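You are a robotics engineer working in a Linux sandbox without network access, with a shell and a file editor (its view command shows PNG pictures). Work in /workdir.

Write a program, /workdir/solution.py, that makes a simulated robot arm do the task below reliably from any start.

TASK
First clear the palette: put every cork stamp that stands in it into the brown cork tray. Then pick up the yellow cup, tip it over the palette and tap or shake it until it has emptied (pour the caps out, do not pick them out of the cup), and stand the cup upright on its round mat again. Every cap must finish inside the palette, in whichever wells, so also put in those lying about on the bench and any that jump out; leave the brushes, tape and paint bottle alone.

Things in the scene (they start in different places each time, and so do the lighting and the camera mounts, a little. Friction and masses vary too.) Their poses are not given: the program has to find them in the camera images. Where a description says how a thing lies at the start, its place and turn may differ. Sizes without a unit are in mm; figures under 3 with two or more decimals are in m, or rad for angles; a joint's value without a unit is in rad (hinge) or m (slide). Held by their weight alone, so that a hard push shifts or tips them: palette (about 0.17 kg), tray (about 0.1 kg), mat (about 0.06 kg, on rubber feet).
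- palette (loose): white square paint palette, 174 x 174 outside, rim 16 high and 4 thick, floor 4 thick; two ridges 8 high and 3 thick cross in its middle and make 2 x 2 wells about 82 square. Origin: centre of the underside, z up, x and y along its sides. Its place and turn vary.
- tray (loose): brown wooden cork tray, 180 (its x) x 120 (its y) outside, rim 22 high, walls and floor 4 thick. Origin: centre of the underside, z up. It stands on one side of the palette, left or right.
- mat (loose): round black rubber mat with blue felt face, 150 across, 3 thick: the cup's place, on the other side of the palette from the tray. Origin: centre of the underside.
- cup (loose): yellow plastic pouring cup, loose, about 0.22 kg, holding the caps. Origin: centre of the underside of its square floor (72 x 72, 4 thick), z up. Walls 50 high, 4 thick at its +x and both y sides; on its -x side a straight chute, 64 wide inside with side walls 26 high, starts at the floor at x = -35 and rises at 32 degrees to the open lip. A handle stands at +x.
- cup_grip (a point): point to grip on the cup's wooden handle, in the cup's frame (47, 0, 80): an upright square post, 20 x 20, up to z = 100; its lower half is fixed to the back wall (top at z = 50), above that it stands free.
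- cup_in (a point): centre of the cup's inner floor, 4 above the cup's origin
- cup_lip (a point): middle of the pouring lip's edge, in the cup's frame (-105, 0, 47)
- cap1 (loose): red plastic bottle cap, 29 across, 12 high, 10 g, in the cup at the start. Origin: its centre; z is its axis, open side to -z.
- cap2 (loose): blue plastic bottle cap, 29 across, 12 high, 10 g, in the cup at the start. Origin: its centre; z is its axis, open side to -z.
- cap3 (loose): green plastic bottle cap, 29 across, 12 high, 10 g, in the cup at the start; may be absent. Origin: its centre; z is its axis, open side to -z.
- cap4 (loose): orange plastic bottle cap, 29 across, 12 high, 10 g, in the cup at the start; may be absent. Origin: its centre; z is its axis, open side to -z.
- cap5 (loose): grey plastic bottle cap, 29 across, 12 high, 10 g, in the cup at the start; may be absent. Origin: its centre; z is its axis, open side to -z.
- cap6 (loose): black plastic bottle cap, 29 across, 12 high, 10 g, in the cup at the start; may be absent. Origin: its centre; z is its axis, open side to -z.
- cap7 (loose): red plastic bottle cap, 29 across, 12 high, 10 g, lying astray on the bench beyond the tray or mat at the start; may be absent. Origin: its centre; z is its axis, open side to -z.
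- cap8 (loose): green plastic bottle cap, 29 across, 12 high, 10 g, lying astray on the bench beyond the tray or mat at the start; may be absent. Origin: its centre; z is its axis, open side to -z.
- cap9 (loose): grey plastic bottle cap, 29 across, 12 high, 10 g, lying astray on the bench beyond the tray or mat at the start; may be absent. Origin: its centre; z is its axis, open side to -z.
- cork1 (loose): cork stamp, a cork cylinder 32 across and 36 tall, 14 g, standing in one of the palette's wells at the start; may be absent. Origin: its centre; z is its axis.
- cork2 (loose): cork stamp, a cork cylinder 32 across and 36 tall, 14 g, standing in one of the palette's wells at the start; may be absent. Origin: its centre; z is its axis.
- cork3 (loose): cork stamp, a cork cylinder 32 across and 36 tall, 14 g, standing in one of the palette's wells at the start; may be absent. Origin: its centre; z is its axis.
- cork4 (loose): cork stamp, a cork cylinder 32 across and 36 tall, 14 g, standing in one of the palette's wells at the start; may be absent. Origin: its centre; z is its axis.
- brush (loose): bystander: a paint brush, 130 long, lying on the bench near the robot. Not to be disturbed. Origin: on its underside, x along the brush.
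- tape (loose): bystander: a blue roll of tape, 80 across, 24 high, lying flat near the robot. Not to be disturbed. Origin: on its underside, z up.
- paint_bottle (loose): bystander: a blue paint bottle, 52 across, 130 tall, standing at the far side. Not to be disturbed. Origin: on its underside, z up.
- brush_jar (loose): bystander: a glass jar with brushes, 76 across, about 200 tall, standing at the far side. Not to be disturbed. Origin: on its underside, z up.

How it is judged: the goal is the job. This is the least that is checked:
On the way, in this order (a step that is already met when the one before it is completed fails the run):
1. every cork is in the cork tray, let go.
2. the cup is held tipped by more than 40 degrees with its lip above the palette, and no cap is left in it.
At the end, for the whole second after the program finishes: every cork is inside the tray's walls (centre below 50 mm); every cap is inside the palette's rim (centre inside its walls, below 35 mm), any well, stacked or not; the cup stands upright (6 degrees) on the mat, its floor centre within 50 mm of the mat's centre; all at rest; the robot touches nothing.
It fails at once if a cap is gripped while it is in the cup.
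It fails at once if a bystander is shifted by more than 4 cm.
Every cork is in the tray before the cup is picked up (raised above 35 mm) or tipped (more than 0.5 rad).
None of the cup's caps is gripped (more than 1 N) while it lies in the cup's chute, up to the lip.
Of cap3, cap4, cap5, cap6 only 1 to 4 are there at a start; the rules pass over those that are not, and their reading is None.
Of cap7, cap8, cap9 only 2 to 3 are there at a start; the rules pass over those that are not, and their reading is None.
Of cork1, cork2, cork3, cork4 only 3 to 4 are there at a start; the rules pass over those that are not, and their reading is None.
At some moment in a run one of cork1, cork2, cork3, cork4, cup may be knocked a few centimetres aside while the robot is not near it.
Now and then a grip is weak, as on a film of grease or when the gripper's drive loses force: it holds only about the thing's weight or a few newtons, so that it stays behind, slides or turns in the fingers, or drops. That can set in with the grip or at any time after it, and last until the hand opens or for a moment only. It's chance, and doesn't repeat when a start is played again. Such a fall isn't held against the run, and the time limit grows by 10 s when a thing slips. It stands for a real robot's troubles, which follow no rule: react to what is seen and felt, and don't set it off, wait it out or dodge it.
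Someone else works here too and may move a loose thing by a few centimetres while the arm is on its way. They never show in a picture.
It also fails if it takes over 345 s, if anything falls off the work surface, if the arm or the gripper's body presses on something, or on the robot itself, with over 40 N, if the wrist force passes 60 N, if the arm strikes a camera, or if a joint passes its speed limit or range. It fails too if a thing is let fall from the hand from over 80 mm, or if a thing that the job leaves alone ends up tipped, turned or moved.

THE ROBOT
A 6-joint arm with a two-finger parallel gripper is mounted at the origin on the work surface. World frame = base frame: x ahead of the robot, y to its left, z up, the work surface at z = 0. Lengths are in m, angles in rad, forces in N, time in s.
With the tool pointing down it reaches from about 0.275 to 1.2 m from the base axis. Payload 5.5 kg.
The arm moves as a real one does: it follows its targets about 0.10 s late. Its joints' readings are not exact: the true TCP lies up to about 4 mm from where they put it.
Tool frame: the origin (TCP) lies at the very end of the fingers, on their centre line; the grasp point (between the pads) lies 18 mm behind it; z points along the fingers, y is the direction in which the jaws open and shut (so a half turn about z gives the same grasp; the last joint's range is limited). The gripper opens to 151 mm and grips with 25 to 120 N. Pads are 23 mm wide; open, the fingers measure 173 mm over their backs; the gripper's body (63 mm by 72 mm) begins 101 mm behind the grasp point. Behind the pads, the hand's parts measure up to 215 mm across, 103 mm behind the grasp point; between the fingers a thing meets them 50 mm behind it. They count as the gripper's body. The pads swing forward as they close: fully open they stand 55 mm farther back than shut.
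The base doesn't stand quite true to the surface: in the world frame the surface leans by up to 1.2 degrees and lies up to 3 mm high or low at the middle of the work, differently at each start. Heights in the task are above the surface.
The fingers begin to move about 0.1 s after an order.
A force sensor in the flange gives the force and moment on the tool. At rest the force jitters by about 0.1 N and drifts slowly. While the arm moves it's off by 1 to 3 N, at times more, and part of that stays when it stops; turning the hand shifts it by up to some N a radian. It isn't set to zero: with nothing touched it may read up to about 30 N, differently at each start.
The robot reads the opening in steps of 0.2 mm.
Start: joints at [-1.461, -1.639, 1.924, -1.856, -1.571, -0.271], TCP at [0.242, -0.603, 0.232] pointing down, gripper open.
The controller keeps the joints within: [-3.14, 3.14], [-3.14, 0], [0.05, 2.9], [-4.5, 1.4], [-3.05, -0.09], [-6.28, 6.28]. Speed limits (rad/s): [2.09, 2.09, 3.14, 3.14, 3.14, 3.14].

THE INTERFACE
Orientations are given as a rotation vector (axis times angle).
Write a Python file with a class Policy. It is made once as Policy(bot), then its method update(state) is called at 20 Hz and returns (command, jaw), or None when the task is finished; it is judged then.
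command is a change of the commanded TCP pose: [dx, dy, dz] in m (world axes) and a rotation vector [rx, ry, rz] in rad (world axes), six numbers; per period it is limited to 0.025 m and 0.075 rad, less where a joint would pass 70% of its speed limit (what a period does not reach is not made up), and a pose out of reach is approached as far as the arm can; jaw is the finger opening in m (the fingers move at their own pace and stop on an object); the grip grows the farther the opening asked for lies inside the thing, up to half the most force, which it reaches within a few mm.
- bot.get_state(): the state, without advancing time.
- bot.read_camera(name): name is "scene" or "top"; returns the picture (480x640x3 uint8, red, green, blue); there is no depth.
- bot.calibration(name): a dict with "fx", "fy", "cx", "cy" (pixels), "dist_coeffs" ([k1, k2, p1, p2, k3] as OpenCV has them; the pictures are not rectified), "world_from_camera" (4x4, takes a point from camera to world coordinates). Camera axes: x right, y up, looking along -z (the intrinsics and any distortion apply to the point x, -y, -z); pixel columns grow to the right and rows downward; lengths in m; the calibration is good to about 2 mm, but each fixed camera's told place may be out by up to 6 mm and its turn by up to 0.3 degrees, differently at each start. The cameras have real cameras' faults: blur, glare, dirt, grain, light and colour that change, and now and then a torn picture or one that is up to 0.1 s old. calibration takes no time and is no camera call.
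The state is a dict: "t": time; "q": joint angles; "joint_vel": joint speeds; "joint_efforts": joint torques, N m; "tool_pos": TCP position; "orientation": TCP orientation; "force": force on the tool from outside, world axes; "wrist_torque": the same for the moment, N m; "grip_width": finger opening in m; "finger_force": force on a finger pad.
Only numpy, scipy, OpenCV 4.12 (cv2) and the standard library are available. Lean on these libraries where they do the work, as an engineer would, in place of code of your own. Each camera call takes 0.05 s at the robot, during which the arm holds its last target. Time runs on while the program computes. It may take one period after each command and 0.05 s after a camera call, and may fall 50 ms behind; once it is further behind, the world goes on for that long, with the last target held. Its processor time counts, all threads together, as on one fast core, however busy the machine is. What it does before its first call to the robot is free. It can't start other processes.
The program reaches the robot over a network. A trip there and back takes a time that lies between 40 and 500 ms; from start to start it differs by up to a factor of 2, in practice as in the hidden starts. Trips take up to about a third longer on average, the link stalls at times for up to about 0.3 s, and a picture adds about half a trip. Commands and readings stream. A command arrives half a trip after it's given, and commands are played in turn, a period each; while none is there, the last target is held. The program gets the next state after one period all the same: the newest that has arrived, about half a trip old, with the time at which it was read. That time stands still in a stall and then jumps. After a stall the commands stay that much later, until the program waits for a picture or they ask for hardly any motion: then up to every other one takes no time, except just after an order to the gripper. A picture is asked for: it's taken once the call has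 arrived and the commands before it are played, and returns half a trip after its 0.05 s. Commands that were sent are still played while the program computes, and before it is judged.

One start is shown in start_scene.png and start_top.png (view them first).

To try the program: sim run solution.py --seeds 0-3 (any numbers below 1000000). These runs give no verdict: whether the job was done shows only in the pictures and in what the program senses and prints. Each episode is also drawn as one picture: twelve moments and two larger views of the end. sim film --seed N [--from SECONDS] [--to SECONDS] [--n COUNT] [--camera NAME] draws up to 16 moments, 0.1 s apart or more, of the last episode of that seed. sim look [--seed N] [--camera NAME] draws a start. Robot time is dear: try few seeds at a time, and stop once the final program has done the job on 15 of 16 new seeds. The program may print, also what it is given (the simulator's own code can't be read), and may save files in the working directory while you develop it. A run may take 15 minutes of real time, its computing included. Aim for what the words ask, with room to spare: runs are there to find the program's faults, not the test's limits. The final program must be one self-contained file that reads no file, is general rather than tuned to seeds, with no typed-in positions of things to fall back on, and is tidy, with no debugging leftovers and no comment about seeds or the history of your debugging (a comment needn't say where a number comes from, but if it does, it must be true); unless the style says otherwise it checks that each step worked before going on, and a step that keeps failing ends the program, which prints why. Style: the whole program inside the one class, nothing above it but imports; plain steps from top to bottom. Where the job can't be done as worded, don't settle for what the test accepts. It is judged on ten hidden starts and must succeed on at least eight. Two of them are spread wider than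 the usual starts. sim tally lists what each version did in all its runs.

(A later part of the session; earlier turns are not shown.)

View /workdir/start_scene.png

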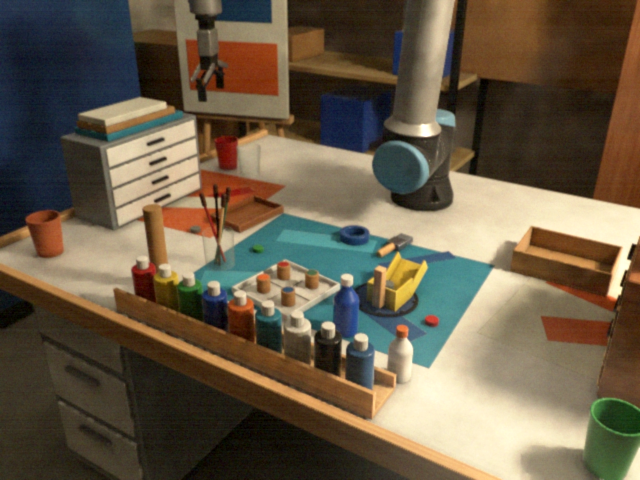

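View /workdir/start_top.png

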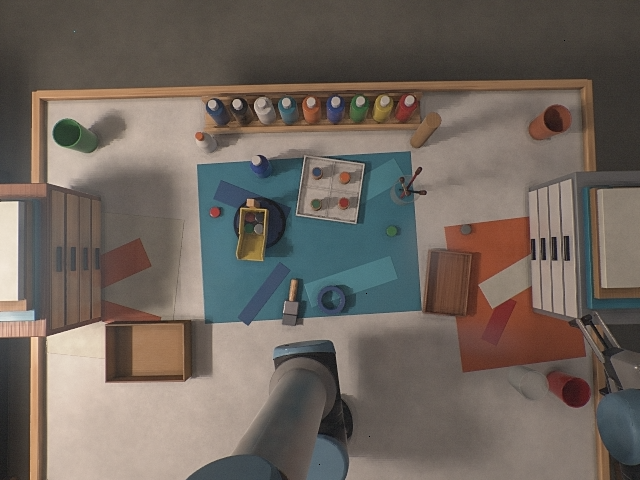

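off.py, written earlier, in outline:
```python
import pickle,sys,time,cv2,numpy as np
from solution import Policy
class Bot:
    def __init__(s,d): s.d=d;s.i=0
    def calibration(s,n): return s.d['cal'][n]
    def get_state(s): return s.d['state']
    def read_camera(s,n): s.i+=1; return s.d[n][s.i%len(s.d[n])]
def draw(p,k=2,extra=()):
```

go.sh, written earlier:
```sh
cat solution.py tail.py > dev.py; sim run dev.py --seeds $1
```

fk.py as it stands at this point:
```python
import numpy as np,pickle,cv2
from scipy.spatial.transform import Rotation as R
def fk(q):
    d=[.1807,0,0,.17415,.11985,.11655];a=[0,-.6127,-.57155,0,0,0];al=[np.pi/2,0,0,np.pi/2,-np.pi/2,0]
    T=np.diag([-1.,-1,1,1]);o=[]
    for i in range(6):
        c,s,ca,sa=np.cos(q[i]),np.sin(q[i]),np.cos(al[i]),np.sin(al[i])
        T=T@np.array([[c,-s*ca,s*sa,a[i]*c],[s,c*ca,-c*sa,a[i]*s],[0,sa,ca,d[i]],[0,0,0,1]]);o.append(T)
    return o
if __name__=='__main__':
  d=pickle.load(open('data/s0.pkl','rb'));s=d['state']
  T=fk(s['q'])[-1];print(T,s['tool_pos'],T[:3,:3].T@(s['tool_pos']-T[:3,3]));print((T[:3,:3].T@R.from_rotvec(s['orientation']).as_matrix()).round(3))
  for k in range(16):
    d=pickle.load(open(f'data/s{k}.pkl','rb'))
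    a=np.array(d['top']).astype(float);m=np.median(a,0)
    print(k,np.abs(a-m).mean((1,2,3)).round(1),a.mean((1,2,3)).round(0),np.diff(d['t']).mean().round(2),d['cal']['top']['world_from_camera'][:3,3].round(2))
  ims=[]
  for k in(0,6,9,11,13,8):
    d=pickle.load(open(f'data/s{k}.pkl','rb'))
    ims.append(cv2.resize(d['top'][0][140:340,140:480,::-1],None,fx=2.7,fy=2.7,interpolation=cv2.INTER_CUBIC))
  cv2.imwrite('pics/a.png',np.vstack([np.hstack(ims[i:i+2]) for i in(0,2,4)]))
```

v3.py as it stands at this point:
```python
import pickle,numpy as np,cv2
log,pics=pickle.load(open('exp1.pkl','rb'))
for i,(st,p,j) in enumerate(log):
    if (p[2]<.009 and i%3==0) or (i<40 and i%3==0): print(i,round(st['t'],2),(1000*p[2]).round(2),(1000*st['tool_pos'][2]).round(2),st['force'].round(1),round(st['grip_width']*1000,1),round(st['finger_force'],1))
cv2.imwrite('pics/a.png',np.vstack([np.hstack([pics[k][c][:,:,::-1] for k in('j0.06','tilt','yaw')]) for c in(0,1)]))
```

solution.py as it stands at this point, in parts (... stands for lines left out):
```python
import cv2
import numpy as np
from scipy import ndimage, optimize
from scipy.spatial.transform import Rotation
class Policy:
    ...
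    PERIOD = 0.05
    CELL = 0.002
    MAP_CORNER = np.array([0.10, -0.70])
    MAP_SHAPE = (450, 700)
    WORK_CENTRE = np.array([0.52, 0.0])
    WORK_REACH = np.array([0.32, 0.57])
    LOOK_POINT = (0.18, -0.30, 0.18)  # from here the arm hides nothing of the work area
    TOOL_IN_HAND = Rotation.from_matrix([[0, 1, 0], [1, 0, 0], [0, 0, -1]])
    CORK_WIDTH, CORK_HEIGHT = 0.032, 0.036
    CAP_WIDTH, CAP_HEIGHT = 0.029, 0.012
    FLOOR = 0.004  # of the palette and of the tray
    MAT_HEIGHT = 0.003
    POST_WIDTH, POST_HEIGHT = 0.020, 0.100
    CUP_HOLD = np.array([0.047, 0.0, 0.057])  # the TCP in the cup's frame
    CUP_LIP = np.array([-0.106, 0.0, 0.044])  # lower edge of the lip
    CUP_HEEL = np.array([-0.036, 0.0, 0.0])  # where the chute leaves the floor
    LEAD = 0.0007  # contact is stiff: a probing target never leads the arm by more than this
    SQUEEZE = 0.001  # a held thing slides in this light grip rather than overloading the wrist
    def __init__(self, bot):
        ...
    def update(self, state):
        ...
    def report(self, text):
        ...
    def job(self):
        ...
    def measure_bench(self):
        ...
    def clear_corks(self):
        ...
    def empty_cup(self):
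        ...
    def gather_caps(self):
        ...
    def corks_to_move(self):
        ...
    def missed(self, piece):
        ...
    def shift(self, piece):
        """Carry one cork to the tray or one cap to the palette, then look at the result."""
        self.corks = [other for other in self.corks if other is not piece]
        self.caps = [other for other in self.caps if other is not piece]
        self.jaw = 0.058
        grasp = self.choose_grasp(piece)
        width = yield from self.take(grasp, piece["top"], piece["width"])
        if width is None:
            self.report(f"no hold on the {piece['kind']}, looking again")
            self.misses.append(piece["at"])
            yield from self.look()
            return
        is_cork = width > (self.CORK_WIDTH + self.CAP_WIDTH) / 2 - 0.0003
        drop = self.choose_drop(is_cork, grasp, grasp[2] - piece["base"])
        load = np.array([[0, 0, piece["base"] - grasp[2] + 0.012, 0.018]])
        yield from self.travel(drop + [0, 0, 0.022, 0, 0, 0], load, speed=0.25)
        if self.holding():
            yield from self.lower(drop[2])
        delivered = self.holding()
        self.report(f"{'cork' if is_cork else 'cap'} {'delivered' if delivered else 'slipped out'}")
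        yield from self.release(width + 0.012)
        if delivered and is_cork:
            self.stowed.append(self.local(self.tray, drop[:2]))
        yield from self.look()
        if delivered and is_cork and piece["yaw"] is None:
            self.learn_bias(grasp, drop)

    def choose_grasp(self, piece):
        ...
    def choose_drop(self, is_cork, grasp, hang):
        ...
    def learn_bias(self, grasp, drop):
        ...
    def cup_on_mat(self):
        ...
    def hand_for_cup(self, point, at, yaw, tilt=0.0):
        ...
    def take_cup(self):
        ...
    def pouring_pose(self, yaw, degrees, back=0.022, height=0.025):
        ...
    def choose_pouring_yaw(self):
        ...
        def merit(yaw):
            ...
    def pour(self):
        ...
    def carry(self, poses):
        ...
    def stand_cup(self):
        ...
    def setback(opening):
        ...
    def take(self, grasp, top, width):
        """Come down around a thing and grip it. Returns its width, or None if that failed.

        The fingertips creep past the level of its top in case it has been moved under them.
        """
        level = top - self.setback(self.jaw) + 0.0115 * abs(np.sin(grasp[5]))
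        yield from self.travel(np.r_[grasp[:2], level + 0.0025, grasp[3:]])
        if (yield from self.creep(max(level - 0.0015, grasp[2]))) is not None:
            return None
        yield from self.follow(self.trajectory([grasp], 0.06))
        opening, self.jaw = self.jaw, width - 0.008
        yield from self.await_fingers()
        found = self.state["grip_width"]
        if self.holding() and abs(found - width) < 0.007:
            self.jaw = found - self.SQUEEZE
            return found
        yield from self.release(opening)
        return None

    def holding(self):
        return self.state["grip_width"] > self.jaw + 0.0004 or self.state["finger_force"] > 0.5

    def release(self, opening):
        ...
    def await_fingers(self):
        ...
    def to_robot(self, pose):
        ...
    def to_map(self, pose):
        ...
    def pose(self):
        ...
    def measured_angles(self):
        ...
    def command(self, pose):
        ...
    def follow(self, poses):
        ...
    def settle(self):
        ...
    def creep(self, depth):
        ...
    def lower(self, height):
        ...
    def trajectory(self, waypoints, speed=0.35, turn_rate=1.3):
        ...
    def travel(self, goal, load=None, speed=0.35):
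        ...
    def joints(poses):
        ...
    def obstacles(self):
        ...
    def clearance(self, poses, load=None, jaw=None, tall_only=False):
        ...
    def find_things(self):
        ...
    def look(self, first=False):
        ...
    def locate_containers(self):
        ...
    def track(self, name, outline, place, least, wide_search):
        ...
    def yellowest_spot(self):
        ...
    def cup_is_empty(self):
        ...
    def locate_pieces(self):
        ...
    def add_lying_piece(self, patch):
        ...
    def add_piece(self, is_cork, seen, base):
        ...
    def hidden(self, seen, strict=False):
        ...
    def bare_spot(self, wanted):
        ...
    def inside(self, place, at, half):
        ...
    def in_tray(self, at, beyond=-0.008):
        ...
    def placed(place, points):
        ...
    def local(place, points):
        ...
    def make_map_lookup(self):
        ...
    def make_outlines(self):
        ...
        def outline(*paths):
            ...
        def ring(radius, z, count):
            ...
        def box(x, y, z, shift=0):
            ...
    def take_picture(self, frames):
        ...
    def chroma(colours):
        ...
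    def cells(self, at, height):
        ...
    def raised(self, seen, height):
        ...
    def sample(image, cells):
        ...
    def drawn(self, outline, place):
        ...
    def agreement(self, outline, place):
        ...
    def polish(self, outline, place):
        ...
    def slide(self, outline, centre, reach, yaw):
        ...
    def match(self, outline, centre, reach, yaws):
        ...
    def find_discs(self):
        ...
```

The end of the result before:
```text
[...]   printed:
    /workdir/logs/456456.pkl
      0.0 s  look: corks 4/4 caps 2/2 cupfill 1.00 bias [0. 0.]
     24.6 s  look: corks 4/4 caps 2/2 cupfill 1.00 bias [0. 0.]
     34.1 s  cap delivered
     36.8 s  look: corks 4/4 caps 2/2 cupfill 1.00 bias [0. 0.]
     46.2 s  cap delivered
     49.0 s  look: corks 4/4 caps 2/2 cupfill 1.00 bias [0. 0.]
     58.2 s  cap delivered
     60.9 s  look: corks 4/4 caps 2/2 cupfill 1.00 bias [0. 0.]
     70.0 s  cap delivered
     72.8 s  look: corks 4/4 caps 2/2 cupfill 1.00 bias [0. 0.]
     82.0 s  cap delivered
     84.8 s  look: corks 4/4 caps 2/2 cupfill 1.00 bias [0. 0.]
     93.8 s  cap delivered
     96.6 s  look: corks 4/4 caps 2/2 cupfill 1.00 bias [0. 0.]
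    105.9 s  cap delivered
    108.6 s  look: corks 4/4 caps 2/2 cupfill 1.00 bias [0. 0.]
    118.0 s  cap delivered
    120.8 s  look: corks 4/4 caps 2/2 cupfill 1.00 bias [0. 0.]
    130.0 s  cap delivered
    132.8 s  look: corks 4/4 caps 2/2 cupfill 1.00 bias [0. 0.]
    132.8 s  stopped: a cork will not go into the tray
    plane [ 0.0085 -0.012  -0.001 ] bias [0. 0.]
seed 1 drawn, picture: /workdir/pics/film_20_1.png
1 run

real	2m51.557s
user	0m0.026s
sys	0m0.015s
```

```bash
cd /workdir; cat > pl.py <<'E'
import pickle,sys,numpy as np
L=np.array(pickle.load(open(f'logs/{sys.argv[1]}.pkl','rb'))['L']);a,b,n=map(float,sys.argv[2:5])
for r in L[(L[:,0]>=a)&(L[:,0]<=b)][::int(n)]: print('%.2f z%.1f cz%.1f tip%.0f F(%.1f %.1f %.1f) ff%.1f w%.1f j%.1f T(%.2f %.2f)'%(r[0],r[3]*1e3,r[6]*1e3,np.degrees(r[8]),*r[10:14],r[14]*1e3,r[15]*1e3,*r[16:18]))
E
python3 pl.py 456456 29.5 35 3
```

```text
29.51 z35.6 cz34.9 tip0 F(-1.9 -6.3 -5.0) ff0.0 w57.9 j58.0 T(-0.12 0.01)
29.66 z35.5 cz34.9 tip0 F(-1.7 -6.5 -5.1) ff0.0 w57.9 j58.0 T(-0.12 0.01)
29.80 z35.1 cz34.5 tip0 F(-2.1 -6.7 -5.3) ff0.0 w57.9 j58.0 T(-0.13 0.00)
29.96 z34.9 cz34.3 tip0 F(-1.9 -6.5 -5.3) ff0.0 w57.9 j58.0 T(-0.12 0.00)
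30.09 z34.7 cz34.1 tip0 F(-2.2 -6.6 -5.1) ff0.0 w57.9 j58.0 T(-0.12 0.01)
30.26 z34.3 cz33.7 tip0 F(-2.2 -6.5 -5.3) ff0.0 w57.9 j58.0 T(-0.12 0.00)
30.42 z34.2 cz33.5 tip0 F(-1.9 -6.1 -5.4) ff0.0 w57.9 j58.0 T(-0.12 -0.00)
30.52 z34.0 cz33.4 tip0 F(-1.8 -6.1 -5.2) ff0.0 w57.9 j58.0 T(-0.13 0.01)
30.71 z33.6 cz33.0 tip0 F(-2.0 -6.0 -5.0) ff0.0 w57.9 j58.0 T(-0.12 0.01)
30.86 z33.5 cz32.8 tip0 F(-1.6 -6.1 -5.0) ff0.0 w57.9 j58.0 T(-0.12 0.01)
31.00 z33.2 cz32.6 tip0 F(-1.6 -6.3 -5.2) ff0.0 w57.9 j58.0 T(-0.11 0.01)
31.17 z32.9 cz32.2 tip0 F(-1.9 -6.3 -5.2) ff0.0 w57.9 j58.0 T(-0.13 0.01)
31.31 z32.7 cz28.6 tip0 F(-2.0 -6.6 -5.2) ff0.0 w57.9 j58.0 T(-0.11 0.01)
31.47 z32.4 cz22.0 tip0 F(-2.0 -6.5 -5.0) ff0.0 w57.9 j58.0 T(-0.12 0.01)
31.61 z30.6 cz19.4 tip0 F(-2.4 -6.6 -4.4) ff0.0 w57.9 j58.0 T(-0.10 0.01)
31.75 z25.3 cz19.4 tip0 F(-2.0 -6.7 -5.2) ff0.0 w57.9 j24.0 T(-0.13 0.01)
31.89 z20.6 cz19.4 tip0 F(-1.9 -6.2 -5.6) ff0.0 w57.9 j24.0 T(-0.11 0.01)
32.06 z19.4 cz19.4 tip0 F(-1.6 -6.4 -5.2) ff0.0 w55.5 j24.0 T(-0.11 -0.02)
32.20 z19.4 cz19.4 tip0 F(-1.9 -6.4 -5.2) ff0.0 w33.1 j24.0 T(-0.12 0.03)
32.36 z20.0 cz19.4 tip0 F(-4.8 -5.3 7.3) ff59.6 w27.5 j24.0 T(0.27 1.23)
32.58 z20.0 cz25.1 tip0 F(-4.8 -5.2 7.2) ff59.6 w27.5 j26.5 T(0.26 1.22)
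32.74 z20.0 cz43.2 tip0 F(-3.7 -5.7 5.1) ff59.8 w27.5 j26.5 T(0.21 0.91)
32.88 z22.0 cz55.2 tip0 F(-1.8 -6.4 -6.1) ff60.4 w27.3 j26.5 T(-0.12 0.01)
33.03 z35.4 cz56.4 tip0 F(-2.1 -7.2 -6.1) ff60.3 w27.3 j26.5 T(-0.26 -0.04)
33.17 z50.1 cz55.9 tip0 F(-2.0 -6.3 -4.2) ff60.3 w27.3 j26.5 T(-0.18 -0.03)
33.33 z56.2 cz52.3 tip0 F(-1.6 -6.1 -5.0) ff60.3 w27.3 j26.5 T(0.02 0.09)
33.48 z56.2 cz46.4 tip0 F(-2.0 -6.5 -5.6) ff60.3 w27.3 j26.5 T(-0.11 0.03)
33.64 z53.9 cz40.4 tip0 F(-1.5 -6.7 -4.5) ff60.3 w27.3 j26.5 T(-0.12 0.01)
33.78 z49.1 cz35.7 tip0 F(-1.3 -6.3 -5.2) ff60.3 w27.3 j26.5 T(-0.12 0.01)
33.93 z43.1 cz34.4 tip0 F(-1.7 -6.6 -4.7) ff60.3 w27.3 j26.5 T(-0.12 0.02)
34.08 z37.9 cz34.4 tip0 F(-1.4 -6.7 -5.3) ff60.3 w27.3 j26.5 T(-0.11 0.01)
34.23 z34.8 cz34.4 tip0 F(-1.8 -6.3 -5.3) ff60.3 w27.3 j39.5 T(-0.10 0.03)
34.38 z34.4 cz34.4 tip0 F(-1.7 -6.6 -4.8) ff60.3 w27.3 j39.5 T(-0.10 0.01)
34.53 z34.4 cz34.4 tip0 F(-1.6 -6.5 -4.8) ff32.1 w28.9 j39.5 T(-0.10 0.02)
34.68 z34.4 cz35.0 tip0 F(-1.7 -6.5 -4.7) ff0.0 w39.6 j39.5 T(-0.10 0.02)
34.83 z34.4 cz44.5 tip0 F(-1.6 -6.6 -5.0) ff0.0 w39.6 j39.5 T(-0.11 0.02)
34.98 z34.5 cz57.0 tip0 F(-1.7 -6.5 -4.9) ff0.0 w39.6 j39.5 T(-0.11 0.02)
```

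```bash
cd /workdir; python3 - <<'E'
s=open('solution.py').read()
s=s.replace("is_cork = width > (self.CORK_WIDTH + self.CAP_WIDTH) / 2 - 0.0003",'is_cork = piece["kind"] == "cork"')
s=s.replace("self.release(width + 0.012)",'self.release(piece["width"] + 0.012)')
s=s.replace("width - 0.008","width - 0.011")
s=s.replace("""abs(found - width) < 0.007:
            self.jaw = found - self.SQUEEZE""","""-0.009 < found - width < 0.006:
            self.jaw = found + 0.55 * max(width - found, 0) - 0.0003""")
s=s.replace("self.jaw + 0.0004 or","self.jaw + 0.001 or")
open('solution.py','w').write(s)
E
cat >> tail.py <<'E'
    def take(s,g,top,w):
        r=yield from super().take(g,top,w); s.report('  take %s at %s -> w %.1f'%(w,g.round(3),1e3*s.state['grip_width'])); return r
    def lower(s,h):
        f=s.state['finger_force']; w=s.state['grip_width']; yield from super().lower(h); s.report('  lower ff %.1f w %.1f'%(f,w*1e3))
E
time sh go.sh 1
```

```text
seed 1: ran (136.7 s, 3.77 s of it while the program computed)
  peaks (forces smoothed over 0.04 s; joint_speed as a share of its limit): {'wrist_N': 54.03, 'joint_speed': 0.57}; upsets: ['cork3 knocked at 34.6 s']
  printed:
    /workdir/logs/456456.pkl
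      0.0 s  look: corks 4/4 caps 2/2 cupfill 1.00 bias [0. 0.]
     24.8 s  look: corks 4/4 caps 2/2 cupfill 1.00 bias [0. 0.]
     32.4 s    take 0.032 at [0.505 0.029 0.019 0.349 0.    0.   ] -> w 27.5
     35.6 s    lower ff 24.5 w 29.8
     35.6 s  cork delivered
     38.2 s  look: corks 3/4 caps 2/2 cupfill 1.00 bias [0. 0.]
     45.4 s    take 0.032 at [0.432 0.032 0.019 1.222 0.    0.   ] -> w 27.5
     49.5 s    lower ff 24.8 w 29.8
     49.5 s  cork delivered
     52.2 s  look: corks 2/4 caps 2/2 cupfill 1.00 bias [-5.   7.8]
     59.7 s    take 0.032 at [ 0.494  0.133  0.019 -1.222  0.     0.   ] -> w 27.7
     63.2 s    lower ff 24.0 w 29.9
     63.2 s  cork delivered
     65.9 s  look: corks 1/4 caps 2/2 cupfill 1.00 bias [-2.7  9. ]
     73.4 s    take 0.032 at [ 0.389  0.12   0.019 -1.222  0.     0.   ] -> w 27.7
     76.7 s    lower ff 24.2 w 29.9
     76.7 s  cork delivered
     79.3 s  look: corks 0/3 caps 2/2 cupfill 1.00 bias [-2.7  8.9]
     87.4 s    take 0.02 at [ 0.471  0.244  0.06  -0.524 -0.     0.   ] -> w 18.2
     98.0 s  cup tipped and shaken
    103.1 s    lower ff 29.7 w 19.1
    103.1 s  cup set down
    107.0 s  look: corks 0/3 caps 2/5 cupfill 0.00 bias [-2.7  8.9]
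    114.9 s    take 0.029 at [ 0.611  0.237  0.002 -0.698  0.     0.   ] -> w 23.8
    117.7 s    lower ff 26.1 w 26.6
    117.7 s  cap delivered
    120.4 s  look: corks 0/3 caps 1/5 cupfill 0.00 bias [-2.7  8.9]
    127.7 s    take 0.029 at [ 0.649 -0.242  0.002 -0.524  0.     0.   ] -> w 23.8
    131.1 s    lower ff 26.4 w 26.6
    131.1 s  cap delivered
    134.0 s  look: corks 0/3 caps 0/5 cupfill 0.00 bias [-2.7  8.9]
    134.0 s  done: 3 corks seen in the tray, 5 caps seen in the palette, cup on its mat
    plane [ 0.0085 -0.012  -0.0011] bias [-0.0027  0.0089]
seed 1 drawn, picture: /workdir/pics/film_21_1.png
1 run

real	2m55.421s
user	0m0.041s
sys	0m0.004s
```

View /workdir/pics/film_21_1.png

```bash
cd /workdir; cat > pk.py <<'E'
import pickle,sys,numpy as np
L=np.array(pickle.load(open(f'logs/{sys.argv[1]}.pkl','rb'))['L'])
from scipy import ndimage
F=np.linalg.norm(L[:,10:13]-ndimage.median_filter(L[:,10:13],(161,1)),axis=1)
for i in np.where((F>12)&(F==ndimage.maximum_filter1d(F,41)))[0]: print('t%.1f F%.0f'%(L[i,0],F[i]),L[i,1:4].round(3),'w%.1f'%(L[i,14]*1e3))
E
python3 pk.py 456456; python3 pl.py 456456 86.4 104.5 5; sim film --seed 1 --from 91 --to 99.5 --n 9 --camera scene
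```

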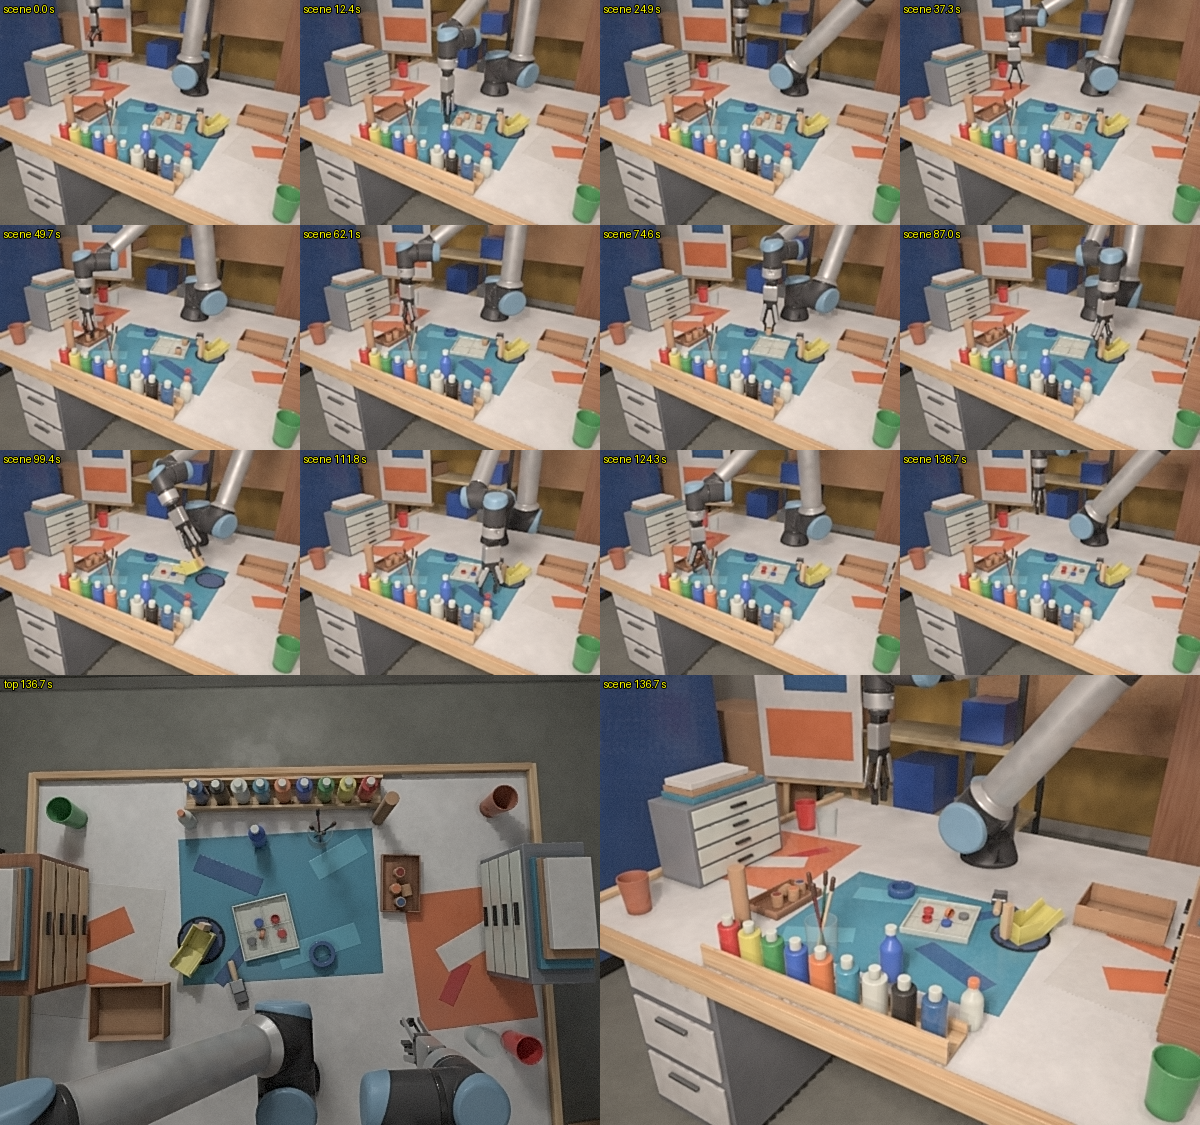

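```text
t11.3 F17 [ 0.58  -0.23   0.002] w0.0
t19.1 F20 [0.55  0.27  0.002] w0.0
t22.9 F19 [ 0.45 -0.08 -0.  ] w0.0
t32.4 F13 [0.506 0.028 0.02 ] w27.5
t45.3 F13 [0.432 0.032 0.02 ] w27.7
t59.5 F12 [0.495 0.133 0.02 ] w27.7
t73.1 F26 [0.39 0.12 0.02] w28.7
t76.7 F56 [ 0.596 -0.359  0.048] w30.1
86.40 z86.8 cz63.7 tip0 F(0.9 -6.5 -4.6) ff0.0 w56.0 j56.0 T(-0.08 0.06)
86.67 z70.4 cz60.0 tip-0 F(0.8 -5.8 -5.3) ff0.0 w56.0 j9.0 T(-0.08 0.05)
86.91 z60.9 cz60.0 tip-0 F(0.5 -6.6 -5.7) ff0.0 w56.0 j9.0 T(-0.09 0.06)
87.16 z60.0 cz60.0 tip-0 F(0.3 -6.4 -5.1) ff0.0 w33.8 j9.0 T(-0.09 0.05)
87.41 z60.5 cz60.6 tip0 F(0.3 -6.4 3.4) ff59.2 w18.2 j18.9 T(-0.02 0.65)
87.67 z60.1 cz82.4 tip0 F(0.7 -5.2 -3.0) ff18.4 w19.4 j18.9 T(0.33 0.36)
87.92 z67.4 cz92.0 tip0 F(0.1 -6.0 -8.6) ff29.7 w19.1 j18.9 T(-0.16 -0.02)
88.17 z90.1 cz92.0 tip0 F(0.9 -5.8 -6.9) ff29.7 w19.1 j18.9 T(-0.12 -0.04)
88.42 z91.8 cz92.0 tip0 F(-0.5 -5.8 -7.3) ff29.7 w19.1 j18.9 T(-0.13 -0.05)
88.66 z91.8 cz92.0 tip0 F(-1.5 -6.3 -8.1) ff29.7 w19.1 j18.9 T(-0.10 -0.08)
88.92 z91.8 cz92.0 tip0 F(-2.9 -6.2 -7.3) ff29.7 w19.1 j18.9 T(-0.06 -0.09)
89.17 z91.8 cz92.0 tip0 F(-3.7 -7.8 -7.8) ff29.7 w19.1 j18.9 T(-0.04 -0.09)
89.42 z91.8 cz92.0 tip-0 F(-3.7 -8.3 -7.2) ff29.7 w19.1 j18.9 T(0.00 -0.09)
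89.66 z91.8 cz93.8 tip-5 F(-3.0 -9.8 -7.6) ff29.7 w19.1 j18.9 T(0.02 -0.10)
89.92 z92.3 cz100.0 tip-14 F(-3.2 -8.1 -7.7) ff29.7 w19.1 j18.9 T(0.07 -0.08)
90.16 z95.4 cz109.1 tip-22 F(-3.3 -9.5 -8.8) ff29.7 w19.1 j18.9 T(-0.58 0.04)
90.42 z104.0 cz117.8 tip-31 F(-2.9 -10.2 -8.1) ff29.7 w19.1 j18.9 T(-1.21 0.13)
90.66 z112.1 cz132.2 tip-40 F(-3.1 -9.9 -8.7) ff29.8 w19.1 j18.9 T(-1.76 0.22)
90.92 z123.9 cz142.1 tip-45 F(-3.8 -10.5 -9.1) ff29.8 w19.1 j18.9 T(-2.35 0.33)
91.17 z137.8 cz143.4 tip-46 F(-3.9 -11.6 -8.3) ff29.8 w19.1 j18.9 T(-2.89 0.42)
91.41 z142.1 cz146.0 tip-47 F(-3.5 -11.6 -8.8) ff29.8 w19.1 j18.9 T(-3.08 0.45)
91.67 z144.6 cz148.5 tip-49 F(-3.7 -12.3 -8.7) ff29.8 w19.1 j18.9 T(-3.11 0.43)
91.92 z147.1 cz150.9 tip-50 F(-3.6 -12.1 -8.6) ff29.9 w19.1 j18.9 T(-3.18 0.43)
92.16 z149.4 cz153.3 tip-52 F(-3.8 -12.7 -9.2) ff29.9 w19.1 j18.9 T(-3.29 0.45)
92.42 z152.0 cz155.5 tip-53 F(-3.3 -11.5 -9.1) ff29.9 w19.1 j18.9 T(-3.31 0.46)
92.67 z154.2 cz157.7 tip-55 F(-3.7 -12.9 -9.2) ff29.9 w19.1 j18.9 T(-3.38 0.47)
92.92 z156.5 cz159.9 tip-56 F(-3.7 -12.1 -8.9) ff29.9 w19.1 j18.9 T(-3.42 0.48)
93.14 z158.4 cz161.9 tip-58 F(-3.2 -13.3 -9.2) ff29.9 w19.1 j18.9 T(-3.56 0.50)
93.42 z160.8 cz163.9 tip-59 F(-3.6 -12.6 -9.3) ff29.9 w19.1 j18.9 T(-3.49 0.48)
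93.66 z162.7 cz165.9 tip-61 F(-4.0 -12.6 -8.7) ff29.9 w19.1 j18.9 T(-3.59 0.50)
93.92 z164.8 cz167.7 tip-62 F(-4.2 -12.7 -9.9) ff29.9 w19.1 j18.9 T(-3.62 0.49)
94.17 z166.8 cz169.6 tip-64 F(-3.6 -12.5 -8.9) ff29.9 w19.1 j18.9 T(-3.62 0.51)
94.41 z168.5 cz171.4 tip-66 F(-3.9 -13.4 -9.4) ff29.9 w19.1 j18.9 T(-3.73 0.52)
94.67 z170.4 cz173.1 tip-67 F(-4.1 -12.4 -9.2) ff29.9 w19.1 j18.9 T(-3.73 0.52)
94.92 z172.2 cz174.8 tip-69 F(-3.1 -12.6 -9.7) ff29.9 w19.1 j18.9 T(-3.76 0.51)
95.17 z173.8 cz176.4 tip-70 F(-3.3 -12.3 -9.7) ff30.0 w19.1 j18.9 T(-3.80 0.53)
95.42 z175.5 cz178.0 tip-72 F(-3.9 -12.7 -9.7) ff30.0 w19.1 j18.9 T(-3.84 0.53)
95.67 z177.1 cz179.6 tip-73 F(-3.0 -12.5 -9.9) ff30.0 w19.1 j18.9 T(-3.88 0.53)
95.91 z178.6 cz181.1 tip-75 F(-3.4 -12.9 -9.5) ff30.0 w19.1 j18.9 T(-3.91 0.54)
96.17 z180.3 cz182.7 tip-76 F(-4.1 -12.8 -10.4) ff30.0 w19.1 j18.9 T(-3.94 0.54)
96.42 z181.8 cz184.2 tip-78 F(-4.2 -12.1 -9.5) ff30.0 w19.1 j18.9 T(-3.96 0.54)
96.67 z183.3 cz185.2 tip-78 F(-3.7 -12.7 -9.6) ff30.0 w19.1 j18.9 T(-3.97 0.54)
96.92 z184.6 cz186.3 tip-78 F(-3.9 -12.6 -9.7) ff30.0 w19.1 j18.9 T(-3.99 0.55)
97.17 z185.6 cz187.5 tip-78 F(-3.5 -13.2 -10.1) ff30.0 w19.1 j18.9 T(-4.00 0.53)
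97.42 z186.7 cz188.8 tip-78 F(-3.4 -12.4 -9.9) ff30.0 w19.1 j18.9 T(-4.00 0.54)
97.66 z188.0 cz189.4 tip-78 F(-3.5 -13.2 -10.1) ff30.0 w19.1 j18.9 T(-4.01 0.54)
97.92 z189.2 cz189.4 tip-78 F(-2.9 -11.8 -10.0) ff30.0 w19.1 j18.9 T(-3.92 0.54)
98.17 z189.3 cz189.6 tip-75 F(-3.0 -11.2 -9.6) ff30.0 w19.1 j18.9 T(-3.92 0.54)
98.42 z189.2 cz184.7 tip-64 F(-3.7 -12.5 -10.6) ff30.0 w19.1 j18.9 T(-4.10 0.57)
98.66 z188.1 cz171.1 tip-53 F(-2.8 -12.1 -9.5) ff30.0 w19.1 j18.9 T(-3.78 0.51)
98.92 z178.4 cz152.6 tip-41 F(-3.6 -11.6 -8.9) ff29.9 w19.1 j18.9 T(-3.39 0.47)
99.17 z162.3 cz134.0 tip-30 F(-3.9 -11.8 -8.5) ff29.8 w19.1 j18.9 T(-2.91 0.40)
99.42 z142.2 cz121.9 tip-18 F(-3.1 -11.1 -8.0) ff29.8 w19.1 j18.9 T(-2.34 0.32)
99.67 z127.6 cz108.3 tip-7 F(-3.6 -11.2 -7.2) ff29.8 w19.1 j18.9 T(-1.63 0.20)
99.92 z115.6 cz99.2 tip-0 F(-3.8 -9.5 -7.5) ff29.7 w19.1 j18.9 T(-0.87 0.08)
100.17 z102.5 cz104.6 tip0 F(-3.0 -8.8 -6.8) ff29.7 w19.1 j18.9 T(0.02 -0.07)
100.42 z99.2 cz111.7 tip0 F(-3.6 -9.3 -7.7) ff29.7 w19.1 j18.9 T(0.04 -0.07)
100.65 z111.5 cz95.9 tip0 F(-3.0 -9.4 -6.5) ff29.7 w19.1 j18.9 T(0.01 -0.12)
100.92 z102.3 cz93.3 tip0 F(-3.6 -8.7 -7.8) ff29.7 w19.1 j18.9 T(-0.01 -0.06)
101.17 z94.4 cz92.0 tip0 F(-2.7 -7.6 -7.1) ff29.7 w19.1 j18.9 T(-0.05 -0.10)
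101.42 z92.3 cz92.0 tip0 F(-2.5 -6.3 -8.1) ff29.7 w19.1 j18.9 T(-0.08 -0.08)
101.66 z91.8 cz91.7 tip0 F(-2.0 -5.8 -7.1) ff29.7 w19.1 j18.9 T(-0.10 -0.07)
101.92 z91.8 cz85.8 tip0 F(-0.2 -6.5 -6.9) ff29.7 w19.1 j18.9 T(-0.13 -0.04)
102.17 z89.1 cz83.7 tip0 F(1.0 -6.4 -6.3) ff29.7 w19.1 j18.9 T(-0.13 -0.01)
102.42 z84.8 cz75.0 tip0 F(1.4 -6.2 -6.6) ff29.7 w19.1 j18.9 T(-0.14 -0.02)
102.67 z80.1 cz65.1 tip0 F(0.2 -5.9 -6.7) ff29.7 w19.1 j18.9 T(-0.13 -0.01)
102.92 z69.9 cz60.1 tip0 F(0.8 -5.7 -7.0) ff29.7 w19.1 j18.9 T(-0.14 -0.02)
103.17 z61.5 cz60.0 tip0 F(0.8 -5.8 -7.0) ff29.7 w19.1 j56.0 T(-0.14 -0.01)
103.42 z60.2 cz60.0 tip0 F(-0.3 -7.9 0.5) ff30.3 w19.1 j56.0 T(-0.68 0.93)
103.66 z60.0 cz60.0 tip0 F(0.7 -6.7 -5.0) ff0.0 w41.5 j56.0 T(-0.09 0.06)
103.92 z60.0 cz65.7 tip0 F(0.9 -6.4 -4.9) ff0.0 w56.0 j56.0 T(-0.10 0.06)
104.15 z60.2 cz102.0 tip0 F(0.8 -6.2 -5.2) ff0.0 w56.0 j56.0 T(-0.09 0.06)
104.41 z79.0 cz120.0 tip0 F(1.3 -6.2 -5.8) ff0.0 w56.0 j56.0 T(-0.09 0.06)
picture: /workdir/pics/part_0_1.png
```

View /workdir/pics/part_0_1.png

```bash
cd /workdir; cat > rep.py <<'E'
# replay the looks of a logged run through the current perception
import pickle,sys,cv2,numpy as np
from off import *
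def replay(name):
    D=pickle.load(open(f'logs/{name}.pkl','rb')); st=pickle.load(open('data/s0.pkl','rb'))['state']
    b=Bot(dict(cal=D['cal'],state=st)); p=Policy(b)
    for i,l in enumerate(D['looks']):
        b.d['top']=l['frames']
        if i==0: p.find_things(); yield i,l,p; continue
        if i==1: p.plane=l['plane']; p.make_map_lookup()
        if l['poured'] and not p.poured: p.before=p.colours
        p.poured=l['poured']; p.stowed=l['stowed']; p.take_picture(len(l['frames']))
        if i==1: p.before=p.colours
        p.locate_containers(); p.locate_pieces(); yield i,l,p
if __name__=='__main__':
    want=[int(a) for a in sys.argv[2:]];T=[]
    for i,l,p in replay(sys.argv[1]):
        print(i,round(l['t'],1),'cup',p.cup,'mat',p.mat[:2],'tray',p.tray,'pal',p.palette,len(p.corks),len(p.caps))
        if i in want: T.append(draw(p,1.7))
    T+=[T[0]*0]*(len(T)%2)
    cv2.imwrite('pics/a.png',np.vstack([np.hstack(T[i:i+2]) for i in range(0,len(T),2)]))
E
python3 rep.py 456456 3 4 6 8
```

View /workdir/pics/a.png

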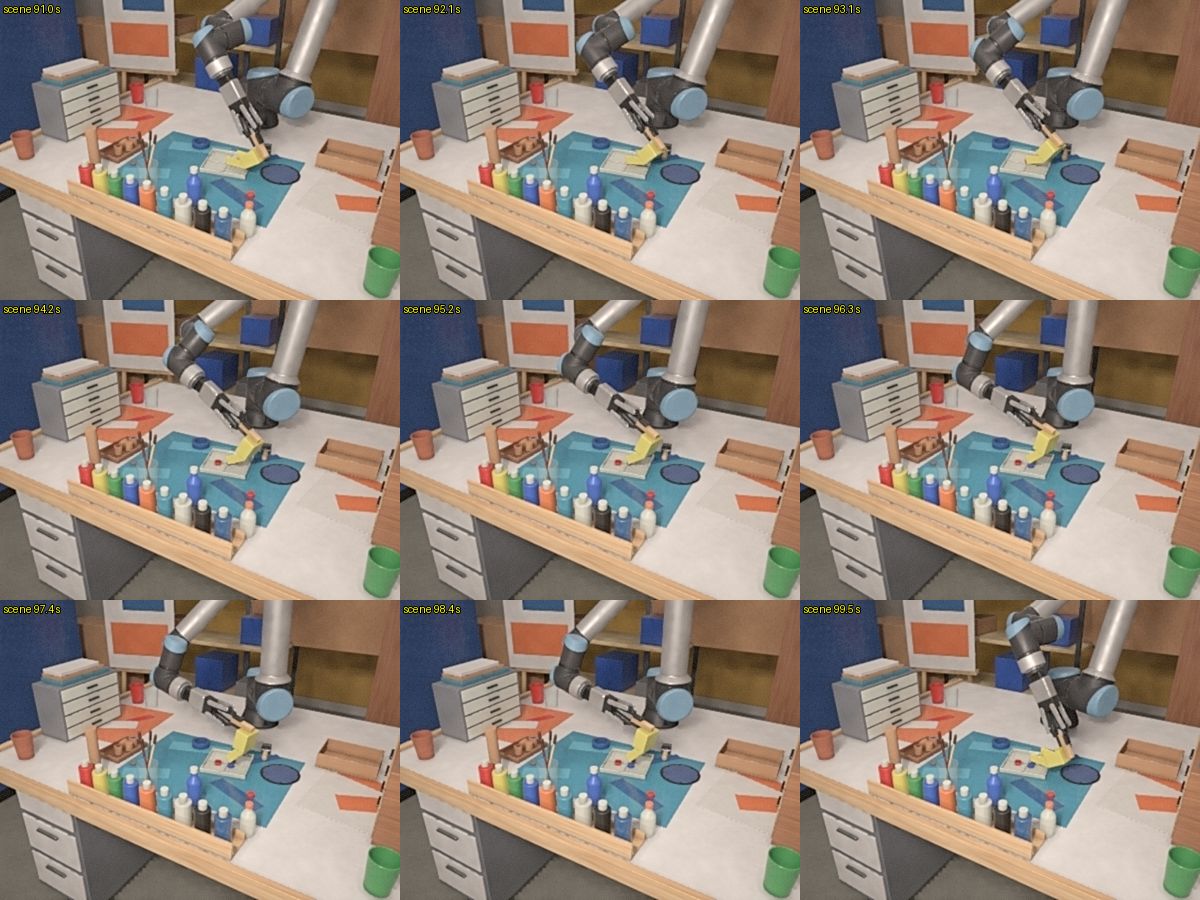

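```text
0 0.0 cup [ 0.428  0.265 -0.56 ] mat [0.422 0.273] tray [ 0.584 -0.345 -0.044] pal [0.458 0.073 0.221] 4 2
1 24.8 cup [ 0.43   0.267 -0.523] mat [0.422 0.273] tray [ 0.584 -0.345 -0.042] pal [0.458 0.073 0.225] 4 2
2 38.2 cup [ 0.43   0.267 -0.524] mat [0.422 0.273] tray [ 0.584 -0.345 -0.041] pal [0.458 0.073 0.222] 4 2
3 52.2 cup [ 0.43   0.267 -0.524] mat [0.422 0.273] tray [ 0.584 -0.345 -0.044] pal [0.459 0.073 0.229] 4 2
4 65.9 cup [ 0.43   0.267 -0.524] mat [0.422 0.273] tray [ 0.584 -0.345 -0.042] pal [0.459 0.073 0.225] 4 2
5 79.3 cup [ 0.43   0.267 -0.524] mat [0.422 0.273] tray [ 0.585 -0.345 -0.031] pal [0.46  0.072 0.223] 3 2
6 107.0 cup [ 0.422  0.273 -0.504] mat [0.421 0.273] tray [ 0.585 -0.345 -0.032] pal [0.46  0.072 0.222] 3 5
7 120.4 cup [ 0.422  0.273 -0.504] mat [0.421 0.273] tray [ 0.585 -0.345 -0.032] pal [0.46  0.072 0.221] 3 5
8 134.0 cup [ 0.422  0.273 -0.504] mat [0.421 0.273] tray [ 0.585 -0.345 -0.031] pal [0.46  0.072 0.221] 3 5
```

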